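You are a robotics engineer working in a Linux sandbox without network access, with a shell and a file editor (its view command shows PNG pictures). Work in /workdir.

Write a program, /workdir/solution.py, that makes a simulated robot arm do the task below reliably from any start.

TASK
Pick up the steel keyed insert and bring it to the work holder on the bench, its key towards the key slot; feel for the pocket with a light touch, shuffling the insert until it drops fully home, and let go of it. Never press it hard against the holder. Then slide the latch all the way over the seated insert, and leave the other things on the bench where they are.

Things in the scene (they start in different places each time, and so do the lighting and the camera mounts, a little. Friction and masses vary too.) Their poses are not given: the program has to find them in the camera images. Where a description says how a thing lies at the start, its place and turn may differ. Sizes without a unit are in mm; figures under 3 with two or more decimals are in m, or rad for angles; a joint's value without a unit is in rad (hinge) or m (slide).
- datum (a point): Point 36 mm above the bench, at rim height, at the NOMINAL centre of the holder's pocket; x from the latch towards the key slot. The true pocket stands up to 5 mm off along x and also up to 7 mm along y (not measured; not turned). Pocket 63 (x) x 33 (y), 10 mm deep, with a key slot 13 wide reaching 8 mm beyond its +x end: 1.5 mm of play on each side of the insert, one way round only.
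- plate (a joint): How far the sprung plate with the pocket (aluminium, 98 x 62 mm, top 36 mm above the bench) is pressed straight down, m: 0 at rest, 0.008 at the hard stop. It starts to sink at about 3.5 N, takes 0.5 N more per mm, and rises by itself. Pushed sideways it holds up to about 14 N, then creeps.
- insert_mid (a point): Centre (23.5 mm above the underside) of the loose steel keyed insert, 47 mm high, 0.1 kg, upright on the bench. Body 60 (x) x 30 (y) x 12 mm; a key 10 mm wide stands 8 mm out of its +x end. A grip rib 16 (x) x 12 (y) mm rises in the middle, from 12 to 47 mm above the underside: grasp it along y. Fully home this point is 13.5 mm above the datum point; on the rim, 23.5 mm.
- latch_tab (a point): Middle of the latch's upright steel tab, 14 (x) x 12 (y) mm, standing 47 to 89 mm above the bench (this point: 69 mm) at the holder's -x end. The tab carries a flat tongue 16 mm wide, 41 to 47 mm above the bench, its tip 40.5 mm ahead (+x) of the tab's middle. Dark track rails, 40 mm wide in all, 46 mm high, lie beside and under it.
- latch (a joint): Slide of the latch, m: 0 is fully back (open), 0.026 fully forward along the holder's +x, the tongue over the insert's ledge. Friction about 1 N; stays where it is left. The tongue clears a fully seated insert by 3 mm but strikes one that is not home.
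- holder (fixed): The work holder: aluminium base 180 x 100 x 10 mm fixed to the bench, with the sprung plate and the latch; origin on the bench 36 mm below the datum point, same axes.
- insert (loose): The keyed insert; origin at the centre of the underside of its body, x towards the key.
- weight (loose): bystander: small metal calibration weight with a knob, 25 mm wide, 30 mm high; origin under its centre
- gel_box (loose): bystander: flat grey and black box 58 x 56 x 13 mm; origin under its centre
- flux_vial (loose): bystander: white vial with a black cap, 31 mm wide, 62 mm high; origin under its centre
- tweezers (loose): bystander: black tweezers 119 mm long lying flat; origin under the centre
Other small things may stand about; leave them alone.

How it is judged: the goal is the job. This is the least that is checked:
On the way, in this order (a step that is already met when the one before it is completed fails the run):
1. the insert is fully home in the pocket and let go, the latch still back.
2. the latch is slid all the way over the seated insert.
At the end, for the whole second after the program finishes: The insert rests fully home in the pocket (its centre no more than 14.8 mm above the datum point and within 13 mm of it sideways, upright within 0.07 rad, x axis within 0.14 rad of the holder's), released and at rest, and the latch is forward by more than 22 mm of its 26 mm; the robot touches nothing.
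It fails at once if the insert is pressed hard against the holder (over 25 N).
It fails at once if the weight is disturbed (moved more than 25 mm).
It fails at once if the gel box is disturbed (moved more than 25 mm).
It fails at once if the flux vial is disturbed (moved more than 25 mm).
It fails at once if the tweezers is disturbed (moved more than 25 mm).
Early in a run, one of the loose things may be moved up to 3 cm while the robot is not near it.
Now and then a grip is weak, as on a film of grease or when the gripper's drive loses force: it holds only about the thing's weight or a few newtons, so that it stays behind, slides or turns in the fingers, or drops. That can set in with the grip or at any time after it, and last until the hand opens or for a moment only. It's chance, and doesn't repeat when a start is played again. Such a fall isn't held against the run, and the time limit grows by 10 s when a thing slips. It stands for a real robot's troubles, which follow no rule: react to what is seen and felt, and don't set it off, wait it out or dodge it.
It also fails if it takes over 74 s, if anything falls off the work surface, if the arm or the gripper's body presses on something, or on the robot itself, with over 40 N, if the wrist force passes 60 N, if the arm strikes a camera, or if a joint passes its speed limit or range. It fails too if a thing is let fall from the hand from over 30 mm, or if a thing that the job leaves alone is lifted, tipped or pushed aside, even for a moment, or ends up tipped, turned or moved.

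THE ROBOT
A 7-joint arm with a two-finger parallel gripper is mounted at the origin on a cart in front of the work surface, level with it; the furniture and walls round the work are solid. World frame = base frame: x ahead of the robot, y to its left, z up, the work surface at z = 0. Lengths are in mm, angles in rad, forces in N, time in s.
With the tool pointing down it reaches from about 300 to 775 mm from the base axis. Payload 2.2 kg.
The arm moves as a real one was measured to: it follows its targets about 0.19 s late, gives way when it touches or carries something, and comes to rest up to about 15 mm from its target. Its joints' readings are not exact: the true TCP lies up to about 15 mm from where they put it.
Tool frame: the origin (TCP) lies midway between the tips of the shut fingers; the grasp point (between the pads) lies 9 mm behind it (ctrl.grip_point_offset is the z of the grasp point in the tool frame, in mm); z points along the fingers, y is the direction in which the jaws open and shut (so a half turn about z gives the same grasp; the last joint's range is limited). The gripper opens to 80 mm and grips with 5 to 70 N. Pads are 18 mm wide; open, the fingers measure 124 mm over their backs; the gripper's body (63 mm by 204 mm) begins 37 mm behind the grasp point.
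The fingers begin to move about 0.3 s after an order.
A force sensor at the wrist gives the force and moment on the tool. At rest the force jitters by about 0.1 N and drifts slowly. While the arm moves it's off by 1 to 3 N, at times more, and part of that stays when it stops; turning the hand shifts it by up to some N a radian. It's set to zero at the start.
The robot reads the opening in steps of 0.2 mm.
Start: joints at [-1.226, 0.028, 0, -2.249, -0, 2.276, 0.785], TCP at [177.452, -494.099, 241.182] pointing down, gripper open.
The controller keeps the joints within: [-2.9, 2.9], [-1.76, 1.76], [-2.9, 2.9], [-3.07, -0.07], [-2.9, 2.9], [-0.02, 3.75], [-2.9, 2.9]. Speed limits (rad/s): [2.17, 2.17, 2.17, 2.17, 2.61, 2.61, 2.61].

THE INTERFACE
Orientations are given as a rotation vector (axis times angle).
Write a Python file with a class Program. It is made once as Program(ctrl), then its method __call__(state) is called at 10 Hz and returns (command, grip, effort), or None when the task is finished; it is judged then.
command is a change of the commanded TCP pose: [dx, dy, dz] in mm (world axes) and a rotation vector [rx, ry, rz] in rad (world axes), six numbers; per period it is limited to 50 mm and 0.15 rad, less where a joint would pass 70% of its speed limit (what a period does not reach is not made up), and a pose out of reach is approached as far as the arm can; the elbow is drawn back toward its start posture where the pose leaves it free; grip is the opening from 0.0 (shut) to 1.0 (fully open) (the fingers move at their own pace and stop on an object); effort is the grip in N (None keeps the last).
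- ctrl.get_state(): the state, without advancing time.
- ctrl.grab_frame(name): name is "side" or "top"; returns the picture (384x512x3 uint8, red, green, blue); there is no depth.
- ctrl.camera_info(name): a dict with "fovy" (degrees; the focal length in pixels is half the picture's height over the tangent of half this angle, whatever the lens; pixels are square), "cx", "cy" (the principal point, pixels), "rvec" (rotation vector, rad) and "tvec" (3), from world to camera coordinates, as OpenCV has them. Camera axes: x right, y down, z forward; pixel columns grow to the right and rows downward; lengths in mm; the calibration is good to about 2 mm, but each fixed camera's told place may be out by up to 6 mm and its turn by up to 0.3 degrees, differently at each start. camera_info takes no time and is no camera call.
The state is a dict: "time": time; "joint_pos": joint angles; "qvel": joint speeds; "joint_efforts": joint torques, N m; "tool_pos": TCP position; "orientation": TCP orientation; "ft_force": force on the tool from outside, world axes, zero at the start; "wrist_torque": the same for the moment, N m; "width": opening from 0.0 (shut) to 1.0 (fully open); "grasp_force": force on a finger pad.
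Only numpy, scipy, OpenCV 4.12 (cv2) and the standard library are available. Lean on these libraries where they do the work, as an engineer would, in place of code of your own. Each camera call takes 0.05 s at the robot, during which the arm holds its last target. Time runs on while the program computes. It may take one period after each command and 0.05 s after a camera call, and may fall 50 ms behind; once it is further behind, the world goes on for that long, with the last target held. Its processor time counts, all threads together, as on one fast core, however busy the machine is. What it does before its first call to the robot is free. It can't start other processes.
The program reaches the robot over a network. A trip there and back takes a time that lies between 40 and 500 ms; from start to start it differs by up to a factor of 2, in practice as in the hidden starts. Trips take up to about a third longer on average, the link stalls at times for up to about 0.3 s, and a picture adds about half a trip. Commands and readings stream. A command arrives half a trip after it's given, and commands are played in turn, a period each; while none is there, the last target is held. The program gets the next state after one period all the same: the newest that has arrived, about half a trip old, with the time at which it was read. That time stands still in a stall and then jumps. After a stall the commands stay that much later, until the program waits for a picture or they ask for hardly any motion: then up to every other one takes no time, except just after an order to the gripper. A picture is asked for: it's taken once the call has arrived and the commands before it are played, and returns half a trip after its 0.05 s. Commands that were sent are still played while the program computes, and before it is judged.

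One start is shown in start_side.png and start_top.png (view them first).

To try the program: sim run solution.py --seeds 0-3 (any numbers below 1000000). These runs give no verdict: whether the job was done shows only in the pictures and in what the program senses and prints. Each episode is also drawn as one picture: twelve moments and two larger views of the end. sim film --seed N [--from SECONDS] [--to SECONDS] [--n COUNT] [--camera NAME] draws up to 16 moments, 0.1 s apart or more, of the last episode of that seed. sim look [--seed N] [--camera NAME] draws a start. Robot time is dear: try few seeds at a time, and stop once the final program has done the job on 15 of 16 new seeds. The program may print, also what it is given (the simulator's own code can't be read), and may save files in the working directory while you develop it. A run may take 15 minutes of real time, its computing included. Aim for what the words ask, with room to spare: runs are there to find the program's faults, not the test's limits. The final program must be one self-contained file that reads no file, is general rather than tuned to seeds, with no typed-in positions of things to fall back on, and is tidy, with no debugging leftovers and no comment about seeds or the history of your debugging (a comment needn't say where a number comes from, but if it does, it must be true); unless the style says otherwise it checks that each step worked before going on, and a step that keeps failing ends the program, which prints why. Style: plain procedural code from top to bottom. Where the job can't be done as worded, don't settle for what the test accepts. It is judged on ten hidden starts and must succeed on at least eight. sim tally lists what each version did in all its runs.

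View /workdir/start_side.png

View /workdir/start_top.png

```bash
cd /workdir; ls -la; sim --help; sim run --help; sim look --help; sim film --help; nproc; python3 -c "import matplotlib; print(matplotlib.__version__)"
```

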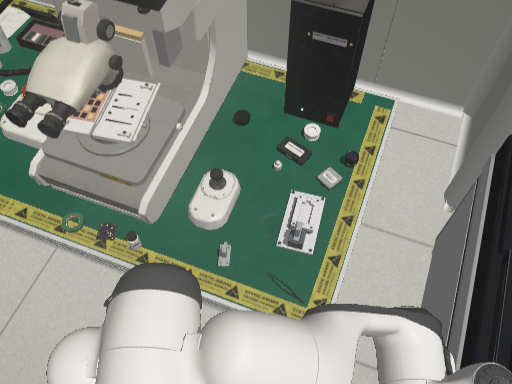

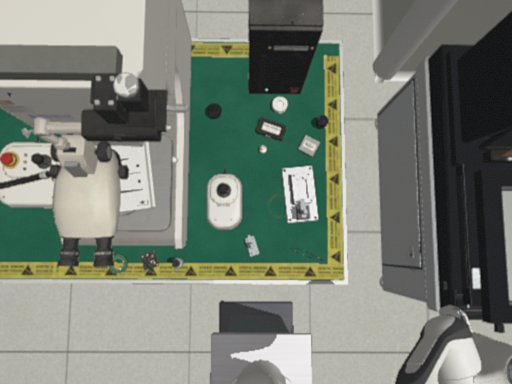

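```text
total 516
drwxr-xr-x  3 agent agent   4096 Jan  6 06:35 .
drwxr-xr-x 23 root  root    4096 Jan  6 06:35 ..
drwxr-xr-x  2 agent agent   4096 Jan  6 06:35 pics
-rw-r--r--  1 agent agent 250825 Jan  1  1970 start_side.png
-rw-r--r--  1 agent agent 261765 Jan  1  1970 start_top.png
usage: sim [-h] {run,look,film,tally} ...

positional arguments:
  {run,look,film,tally}

options:
  -h, --help            show this help message and exit
usage: sim run [-h] [--seeds SEEDS] [--film] program

positional arguments:
  program

options:
  -h, --help     show this help message and exit
  --seeds SEEDS
  --film
usage: sim look [-h] [--seed SEED] [--camera CAMERA]

options:
  -h, --help       show this help message and exit
  --seed SEED
  --camera CAMERA
usage: sim film [-h] [--seed SEED] [--from START] [--to STOP] [--n N]
                [--camera CAMERA]

options:
  -h, --help       show this help message and exit
  --seed SEED
  --from START
  --to STOP
  --n N
  --camera CAMERA
4
Traceback (most recent call last):
  File "<string>", line 1, in <module>
    import matplotlib; print(matplotlib.__version__)
    ^^^^^^^^^^^^^^^^^
ModuleNotFoundError: No module named 'matplotlib'
```

```bash
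cd /workdir; mkdir -p dev; cat > dev/grab.py <<'E'
import numpy as np, cv2, pickle, time, os
class Program:
    def __init__(s, ctrl):
        s.c=ctrl
    def __call__(s, st):
        c=s.c
        d={'st':st,'off':c.grip_point_offset}
        for n in ('top','side'):
            d[n]=[c.grab_frame(n) for _ in range(2)]; d[n+'_i']=c.camera_info(n)
            print(d[n+'_i'], c.get_state()['time'])
        print(st, c.grip_point_offset, [a for a in dir(c) if a[0]!='_'])
        i=0
        while os.path.exists(f'/workdir/dev/g{i}.pkl'): i+=1
        pickle.dump(d,open(f'/workdir/dev/g{i}.pkl','wb'))
        return None
E
time sim run dev/grab.py --seeds 0-7; ls pics dev; sim look --seed 1; sim tally
```

```text
seed 0: ran (1.81 s)
  peaks (forces smoothed over 0.04 s; joint_speed as a share of its limit): {'wrist_N': 0.06, 'joint_speed': 0.0}
  printed:
    {'fovy': 48.67006611185567, 'cx': 251.36659499586048, 'cy': 199.8084912576338, 'rvec': array([ 2.15669178, -2.1507184 ,  0.14480469]), 'tvec': array([  57.29254083,  593.32141368, 1307.4033703 ])} 0.2333
    {'fovy': 42.27668017973336, 'cx': 249.49231752227308, 'cy': 191.21634080892244, 'rvec': array([ 2.19831187, -1.45863036,  0.40287081]), 'tvec': array([-193.91304428,  491.76340544, 1092.12382905])} 0.4833
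    {'time': 0.0, 'joint_pos': array([-1.22610168e+00,  2.71065481e-02,  1.02858759e-04, -2.25199423e+00,
           -1.86638198e-07,  2.27639445e+00,  7.85402784e-01]), 'qvel': array([-6.82264589e-04, -4.26139758e-04, -6.38871235e-04,  1.53934478e-05,
            5.51661263e-04,  8.93280404e-04,  7.81485671e-05]), 'joint_efforts': array([-1.50043365e-02, -2.93629420e+01,  3.83226989e-02,  2.12056425e+01,
            4.69346258e-01,  2.37795539e+00,  4.14269546e-02]), 'tool_pos': array([ 177.02949846, -492.9201319 ,  240.05644227]), 'orientation': array([-2.56830853,  1.80654075,  0.00347297]), 'ft_force': array([0., 0., 0.]), 'wrist_torque': array([-0.0019098 , -0.00123533, -0.00287264]), 'grasp_force': 0.0, 'width': 1.0} -8.8 ['PlanningError', 'camera_info', 'get_state', 'grab_frame', 'grip_point_offset']
seed 1: ran (1.96 s)
  peaks (forces smoothed over 0.04 s; joint_speed as a share of its limit): {'wrist_N': 0.06, 'joint_speed': 0.0}
  printed:
    {'fovy': 48.67006611185567, 'cx': 251.36659499586048, 'cy': 199.8084912576338, 'rvec': array([ 2.14787672, -2.1890066 ,  0.12317202]), 'tvec': array([  52.17167261,  559.22592755, 1317.37595056])} 0.2917
    {'fovy': 42.27668017973336, 'cx': 249.49231752227308, 'cy': 191.21634080892244, 'rvec': array([ 2.22750772, -1.46769168,  0.39438309]), 'tvec': array([-206.71835375,  486.62215207, 1115.11646227])} 0.625
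    {'time': 0.0, 'joint_pos': array([-1.22609986e+00,  2.71082160e-02,  1.00320687e-04, -2.25199604e+00,
            3.27473294e-07,  2.27639926e+00,  7.85399187e-01]), 'qvel': array([-0.00058143, -0.00017005,  0.00067673,  0.00061193,  0.00063822,
            0.00036986,  0.0002757 ]), 'joint_efforts': array([-1.24808110e-02, -2.93441646e+01,  4.73496920e-02,  2.12279949e+01,
            4.86072951e-01,  2.38516724e+00,  4.11329506e-02]), 'tool_pos': array([ 177.02924774, -492.920397  ,  240.05520559]), 'orientation': array([-2.56831124,  1.80653777,  0.00347096]), 'ft_force': array([0., 0., 0.]), 'wrist_torque': array([ 0.00283475, -0.00648579,  0.00191889]), 'grasp_force': 0.0, 'width': 1.0} -8.8 ['PlanningError', 'camera_info', 'get_state', 'grab_frame', 'grip_point_offset']
seed 2: ran (1.88 s)
  peaks (forces smoothed over 0.04 s; joint_speed as a share of its limit): {'wrist_N': 0.06, 'joint_speed': 0.0}
  printed:
    {'fovy': 48.67006611185567, 'cx': 251.36659499586048, 'cy': 199.8084912576338, 'rvec': array([ 2.12053252, -2.18439055,  0.13359177]), 'tvec': array([  63.86609176,  575.89921223, 1335.36657893])} 0.2583
    {'fovy': 42.27668017973336, 'cx': 249.49231752227308, 'cy': 191.21634080892244, 'rvec': array([ 2.21673096, -1.41112946,  0.39562638]), 'tvec': array([-197.97905302,  520.30917003, 1096.97746685])} 0.55
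    {'time': 0.0, 'joint_pos': array([-1.22609741e+00,  2.71082783e-02,  1.01491200e-04, -2.25199440e+00,
           -1.65258087e-06,  2.27640072e+00,  7.85400400e-01]), 'qvel': array([ 4.37149250e-04,  1.05073259e-04,  3.45452620e-04, -4.87318246e-04,
            5.53095186e-04,  1.80186663e-05,  6.25498035e-05]), 'joint_efforts': array([-1.53430884e-02, -2.93614001e+01,  1.92853444e-02,  2.12054377e+01,
            4.74490535e-01,  2.37922979e+00,  2.11161998e-02]), 'tool_pos': array([ 177.03116213, -492.92075304,  240.05601103]), 'orientation': array([-2.568317  ,  1.80653473,  0.0034684 ]), 'ft_force': array([0., 0., 0.]), 'wrist_torque': array([ 0.00071392,  0.00372458, -0.00202855]), 'grasp_force': 0.0, 'width': 1.0} -8.8 ['PlanningError', 'camera_info', 'get_state', 'grab_frame', 'grip_point_offset']
seed 3: ran (1.82 s)
  peaks (forces smoothed over 0.04 s; joint_speed as a share of its limit): {'wrist_N': 0.06, 'joint_speed': 0.0}
  printed:
    {'fovy': 48.67006611185567, 'cx': 251.36659499586048, 'cy': 199.8084912576338, 'rvec': array([ 2.1466926 , -2.17407868,  0.12103797]), 'tvec': array([  53.3619442 ,  573.5208485 , 1336.19380394])} 0.2333
    {'fovy': 42.27668017973336, 'cx': 249.49231752227308, 'cy': 191.21634080892244, 'rvec': array([ 2.25552008, -1.36826369,  0.4210958 ]), 'tvec': array([-223.79549326,  487.8228284 , 1105.06660153])} 0.5
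    {'time': 0.0, 'joint_pos': array([-1.22609917e+00,  2.71079508e-02,  9.96734523e-05, -2.25199461e+00,
            2.77692329e-06,  2.27639830e+00,  7.85400974e-01]), 'qvel': array([ 7.72078839e-05,  2.41166342e-04, -2.03869208e-04, -3.26766719e-04,
            2.19016472e-04, -5.73117461e-04, -2.73742640e-05]), 'joint_efforts': array([ 3.72089325e-03, -2.93533815e+01,  2.90888315e-02,  2.11882891e+01,
            4.74002356e-01,  2.39012868e+00,  4.50518797e-02]), 'tool_pos': array([ 177.02965222, -492.92067429,  240.05588161]), 'orientation': array([-2.56830734,  1.80654144,  0.00346835]), 'ft_force': array([0., 0., 0.]), 'wrist_torque': array([-0.00188665, -0.00262279, -0.0040107 ]), 'grasp_force': 0.0, 'width': 1.0} -8.8 ['PlanningError', 'camera_info', 'get_state', 'grab_frame', 'grip_point_offset']
seed 4: ran (1.9 s)
  peaks (forces smoothed over 0.04 s; joint_speed as a share of its limit): {'wrist_N': 0.06, 'joint_speed': 0.0}
  printed:
    {'fovy': 48.67006611185567, 'cx': 251.36659499586048, 'cy': 199.8084912576338, 'rvec': array([ 2.11965902, -2.18955279,  0.15238102]), 'tvec': array([  56.08840877,  595.0515659 , 1298.47571069])} 0.2667
    {'fovy': 42.27668017973336, 'cx': 249.49231752227308, 'cy': 191.21634080892244, 'rvec': array([ 2.22336516, -1.43417664,  0.42360496]), 'tvec': array([-216.19162386,  504.67555818, 1106.12927016])} 0.5667
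    {'time': 0.0, 'joint_pos': array([-1.22609943e+00,  2.71082926e-02,  1.00977280e-04, -2.25199315e+00,
            7.07112574e-07,  2.27639818e+00,  7.85397025e-01]), 'qvel': array([-1.92074808e-04, -4.46771248e-04, -3.84359614e-04,  1.78021602e-04,
            4.83484161e-04, -2.91681884e-04, -2.91621479e-05]), 'joint_efforts': array([-8.60448309e-03, -2.93765968e+01,  2.22269507e-02,  2.12088812e+01,
            4.65460272e-01,  2.40394989e+00,  1.65673707e-02]), 'tool_pos': array([ 177.0301385 , -492.92106741,  240.05632321]), 'orientation': array([-2.56831457,  1.80653435,  0.00346846]), 'ft_force': array([0., 0., 0.]), 'wrist_torque': array([ 0.00744954, -0.00535057,  0.00799995]), 'grasp_force': 0.0, 'width': 1.0} -8.8 ['PlanningError', 'camera_info', 'get_state', 'grab_frame', 'grip_point_offset']
seed 5: ran (1.97 s)
  peaks (forces smoothed over 0.04 s; joint_speed as a share of its limit): {'wrist_N': 0.06, 'joint_speed': 0.0}
  printed:
    {'fovy': 48.67006611185567, 'cx': 251.36659499586048, 'cy': 199.8084912576338, 'rvec': array([ 2.12876934, -2.17103325,  0.15386531]), 'tvec': array([  54.6629116 ,  581.91269972, 1328.11418491])} 0.2917
    {'fovy': 42.27668017973336, 'cx': 249.49231752227308, 'cy': 191.21634080892244, 'rvec': array([ 2.24666765, -1.38847457,  0.37692079]), 'tvec': array([-201.88954959,  494.76201374, 1099.02625722])} 0.6333
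    {'time': 0.0, 'joint_pos': array([-1.22609904e+00,  2.71063629e-02,  1.00504055e-04, -2.25199738e+00,
            1.05283969e-06,  2.27639589e+00,  7.85396473e-01]), 'qvel': array([-3.30923365e-04, -7.51805171e-04,  1.41901191e-04,  4.64400831e-06,
            5.22966256e-04, -1.02324802e-03, -4.28960595e-04]), 'joint_efforts': array([-7.72465824e-04, -2.93811575e+01,  3.94367589e-02,  2.11796460e+01,
            4.62071841e-01,  2.37456645e+00,  4.90897381e-02]), 'tool_pos': array([ 177.02944253, -492.91914529,  240.05530164]), 'orientation': array([-2.56831245,  1.80653239,  0.00347413]), 'ft_force': array([0., 0., 0.]), 'wrist_torque': array([-0.00062957,  0.00168516,  0.00270133]), 'grasp_force': 0.0, 'width': 1.0} -8.8 ['PlanningError', 'camera_info', 'get_state', 'grab_frame', 'grip_point_offset']
seed 6: ran (1.87 s)
  peaks (forces smoothed over 0.04 s; joint_speed as a share of its limit): {'wrist_N': 0.06, 'joint_speed': 0.0}
  printed:
    {'fovy': 48.67006611185567, 'cx': 251.36659499586048, 'cy': 199.8084912576338, 'rvec': array([ 2.18037293, -2.12941712,  0.13186814]), 'tvec': array([  23.11719544,  571.8509339 , 1336.08987105])} 0.25
    {'fovy': 42.27668017973336, 'cx': 249.49231752227308, 'cy': 191.21634080892244, 'rvec': array([ 2.24518857, -1.37997127,  0.40251692]), 'tvec': array([-208.96208877,  494.68555305, 1115.33376875])} 0.5417
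    {'time': 0.0, 'joint_pos': array([-1.22610184e+00,  2.71060639e-02,  1.00438320e-04, -2.25199539e+00,
           -2.25740402e-06,  2.27640041e+00,  7.85399622e-01]), 'qvel': array([ 5.27548564e-05, -5.00753037e-04, -2.87836299e-04,  2.29026703e-04,
            3.59364587e-04, -3.33811033e-04,  3.61403194e-05]), 'joint_efforts': array([ 7.31968549e-03, -2.93451376e+01,  3.91240564e-02,  2.12090110e+01,
            4.53774575e-01,  2.38885485e+00,  2.80229180e-02]), 'tool_pos': array([ 177.02830371, -492.92149841,  240.05671599]), 'orientation': array([-2.56831385,  1.8065408 ,  0.00346766]), 'ft_force': array([0., 0., 0.]), 'wrist_torque': array([0.00327738, 0.00119267, 0.00152007]), 'grasp_force': 0.0, 'width': 1.0} -8.8 ['PlanningError', 'camera_info', 'get_state', 'grab_frame', 'grip_point_offset']
seed 7: ran (1.77 s)
  peaks (forces smoothed over 0.04 s; joint_speed as a share of its limit): {'wrist_N': 0.06, 'joint_speed': 0.0}
  printed:
    {'fovy': 48.67006611185567, 'cx': 251.36659499586048, 'cy': 199.8084912576338, 'rvec': array([ 2.15881277, -2.18975951,  0.15416402]), 'tvec': array([  30.9557578 ,  570.14166391, 1310.73308716])} 0.2083
    {'fovy': 42.27668017973336, 'cx': 249.49231752227308, 'cy': 191.21634080892244, 'rvec': array([ 2.24656633, -1.36197168,  0.41613046]), 'tvec': array([-229.50986758,  481.55418502, 1088.09545793])} 0.45
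    {'time': 0.0, 'joint_pos': array([-1.22610117e+00,  2.71083547e-02,  1.00050545e-04, -2.25199808e+00,
            7.21783738e-07,  2.27639648e+00,  7.85399527e-01]), 'qvel': array([ 3.85114654e-05, -8.00284706e-05,  4.98090413e-04, -3.79798677e-04,
            4.73119686e-04,  1.16218989e-04, -2.87386772e-04]), 'joint_efforts': array([ 2.35250785e-02, -2.93744205e+01,  7.89429936e-03,  2.12263875e+01,
            4.64079650e-01,  2.35776775e+00,  4.28070556e-02]), 'tool_pos': array([ 177.02801495, -492.91929676,  240.05400751]), 'orientation': array([-2.56830674,  1.80653879,  0.00347706]), 'ft_force': array([0., 0., 0.]), 'wrist_torque': array([-0.00400061,  0.00267915,  0.00725798]), 'grasp_force': 0.0, 'width': 1.0} -8.8 ['PlanningError', 'camera_info', 'get_state', 'grab_frame', 'grip_point_offset']
8 run
dev:
g0.pkl
g1.pkl
g2.pkl
g3.pkl
g4.pkl
g5.pkl
g6.pkl
g7.pkl
grab.py

pics:
picture: /workdir/pics/look_1.png
version 1, dev/grab.py: 8 runs, on seeds 0-7; peak wrist force 0 N, highest fall 0 mm, largest shift of a thing to be left alone 0 mm
The program as it stands hasn't run.

real	0m16.030s
user	0m0.023s
sys	0m0.013s
```

```bash
cd /workdir; cat > dev/u.py <<'E'
import numpy as np, cv2, pickle
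from scipy.spatial.transform import Rotation as Ro
def load(i): return pickle.load(open(f'/workdir/dev/g{i}.pkl','rb'))
def proj(ci,P):
    f=192/np.tan(np.radians(ci['fovy'])/2)
    q=np.asarray(P,float)@Ro.from_rotvec(ci['rvec']).as_matrix().T+ci['tvec']
    return q[...,:2]/q[...,2:]*f+[ci['cx'],ci['cy']]
def ortho(im,ci,z,x0,x1,y0,y1,res=1.,it=cv2.INTER_CUBIC):
    X,Y=np.meshgrid(np.arange(x1,x0,-res),np.arange(y1,y0,-res),indexing='ij')
    uv=proj(ci,np.stack([X,Y,0*X+z],-1)).astype('f')
    return cv2.remap(im,uv[...,0],uv[...,1],it)
def save(n,im): cv2.imwrite('/workdir/pics/'+n+'.png',im[...,::-1] if im.ndim==3 else im)
E
cd dev; python3 -c "
from u import *
for n in ('top','side'):
    L=[ortho(load(i)[n][0],load(i)[n+'_i'],0,280,850,-300,200,1.2) for i in range(8)]
    save('o_'+n,np.vstack([np.hstack(L[:4]),np.hstack(L[4:])]))
    ci=load(0)[n+'_i']; print(-Ro.from_rotvec(ci['rvec']).as_matrix().T@ci['tvec'])
    a,b=load(0)[n]; print((a.astype(float)-b).std())
"
```

View /workdir/pics/o_top.png

View /workdir/pics/o_side.png

View /workdir/pics/look_1.png

```text
[ 416.58898814   42.48102289 1393.49794406]
1.3878481144189065
[ -68.14560601 -260.05977826 1198.72966787]
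0.6526512998895707
```

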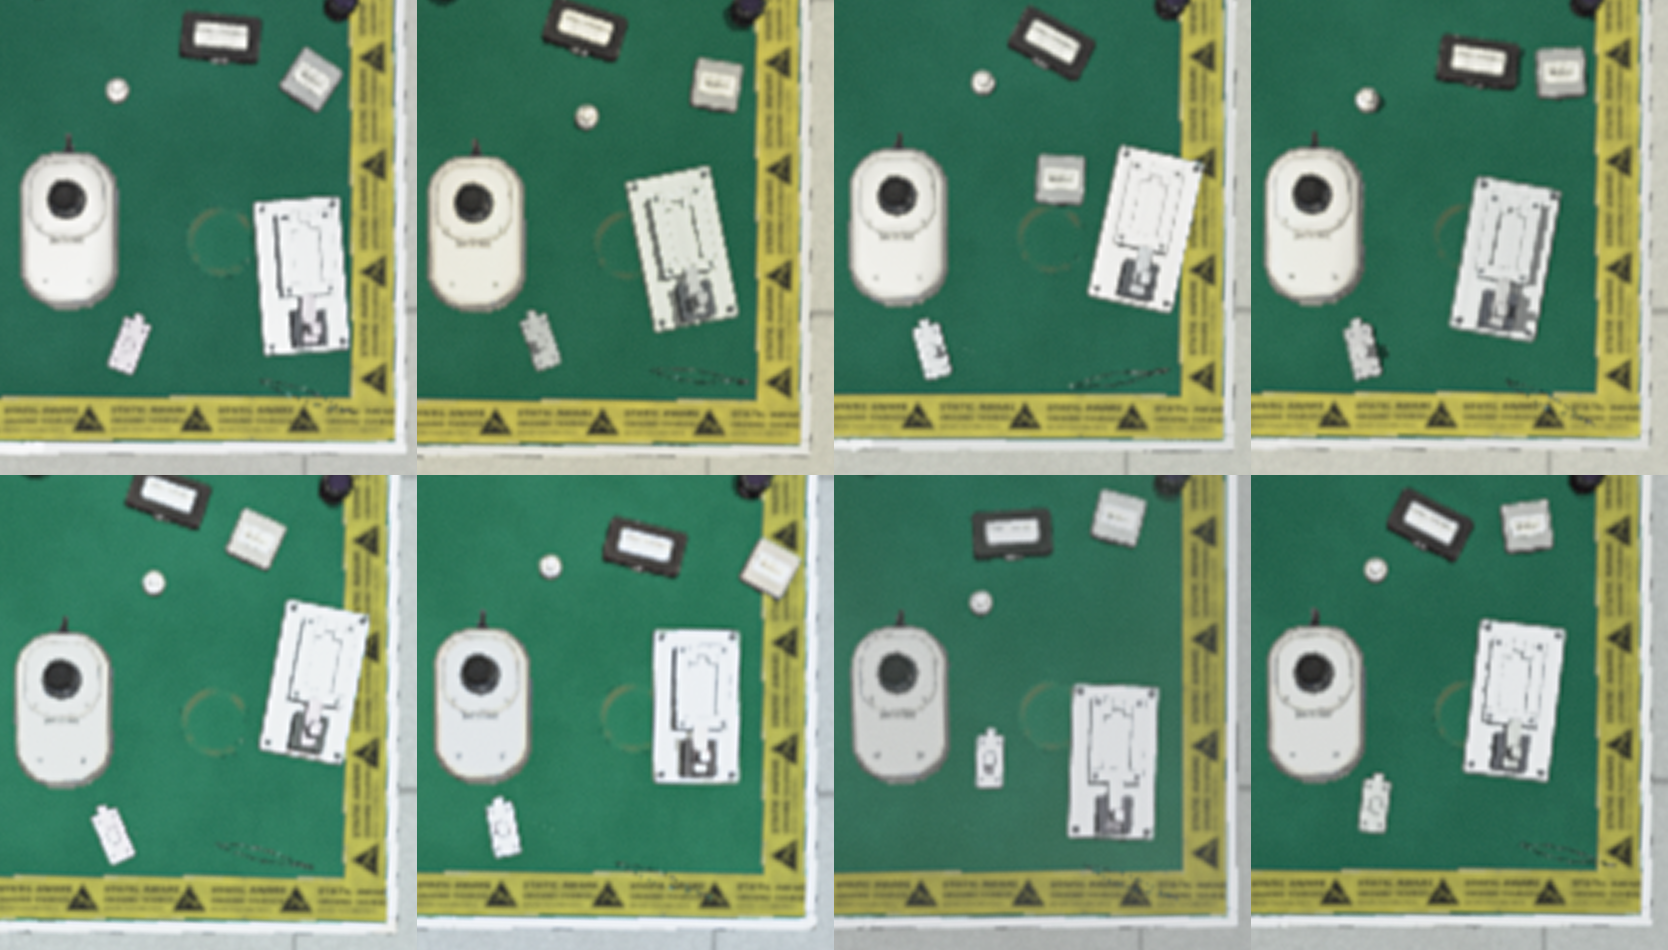

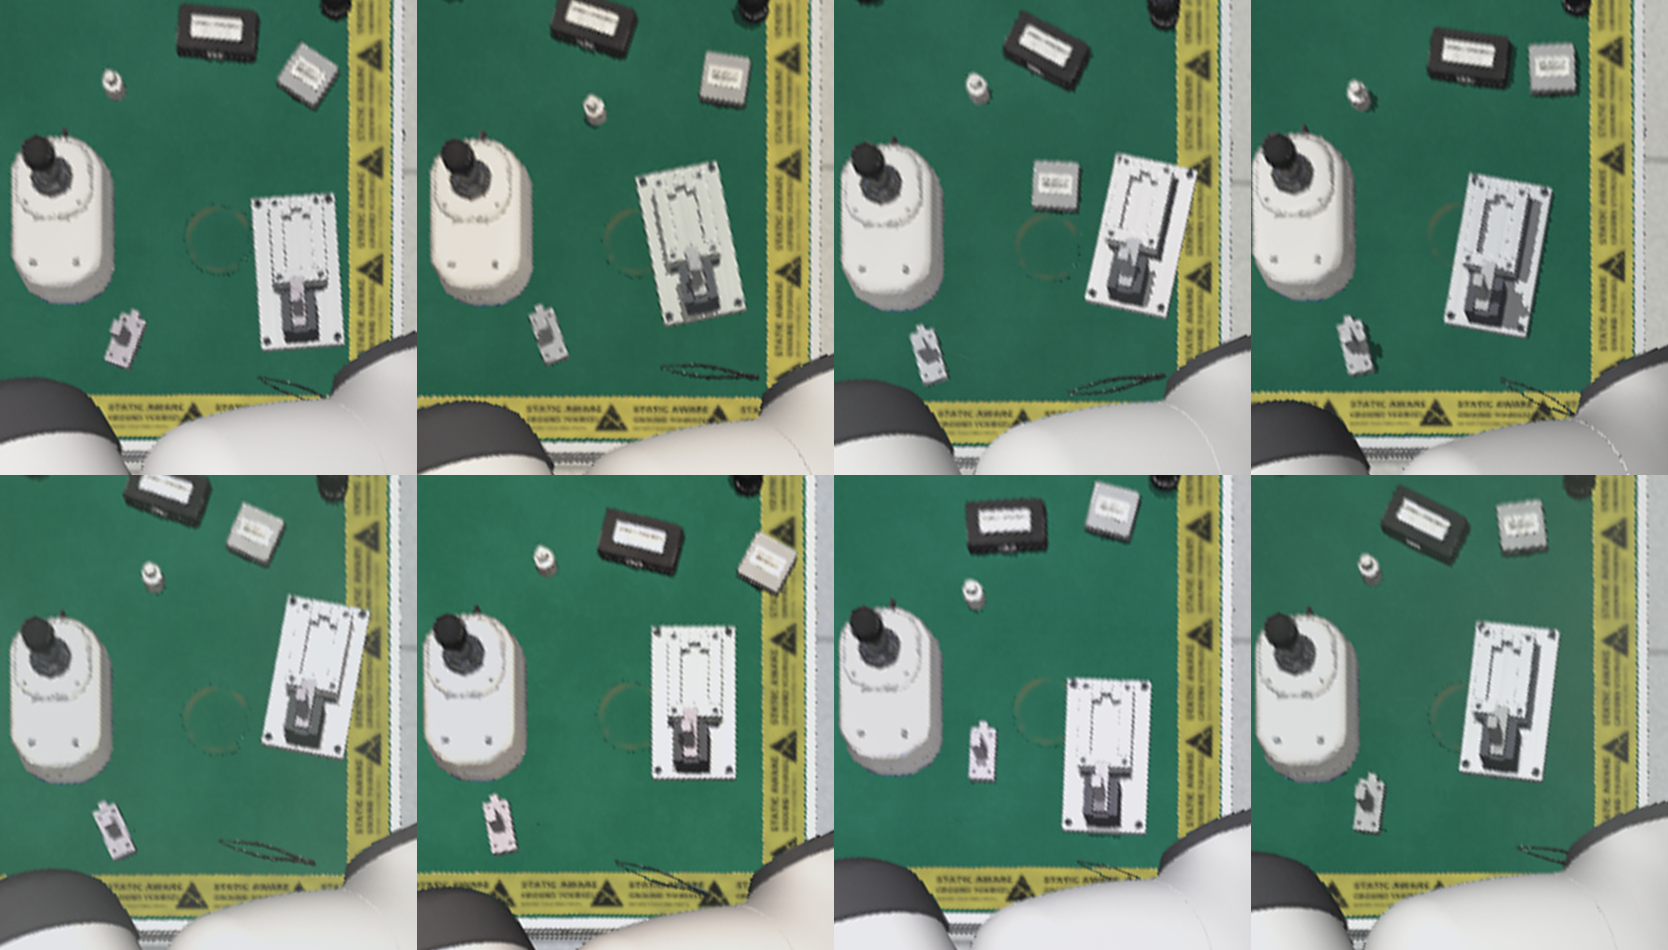

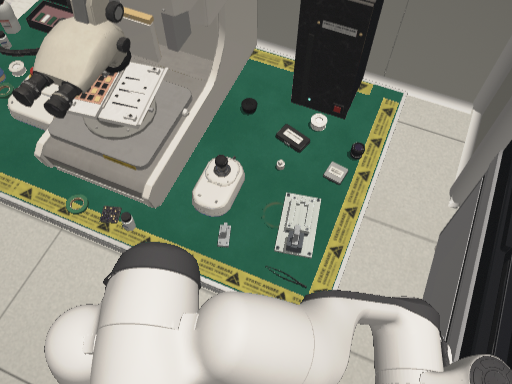

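```bash
cd /workdir/dev; python3 -c "
from u import *
rows=[]
for n in ('top','side'):
    L=[]
    for i in (0,1,3,6):
        d=load(i); c=proj(d[n+'_i'],[520,-170,20]).astype(int)
        L.append(cv2.resize(d[n][0][c[1]-48:c[1]+48,c[0]-36:c[0]+36],None,fx=6,fy=6,interpolation=cv2.INTER_NEAREST))
    rows.append(np.hstack(L))
save('z',np.vstack(rows))
rows=[]
for n in ('top','side'):
    L=[]
    for i in range(8):
        d=load(i); c=proj(d[n+'_i'],[440,45,20] if i!=6 else [505,12,20]).astype(int)
        L.append(cv2.resize(d[n][0][c[1]-22:c[1]+22,c[0]-16:c[0]+16],None,fx=7,fy=7,interpolation=cv2.INTER_NEAREST))
    rows.append(np.hstack(L))
save('z2',np.vstack(rows))
"
```

View /workdir/pics/z.png

View /workdir/pics/z2.png

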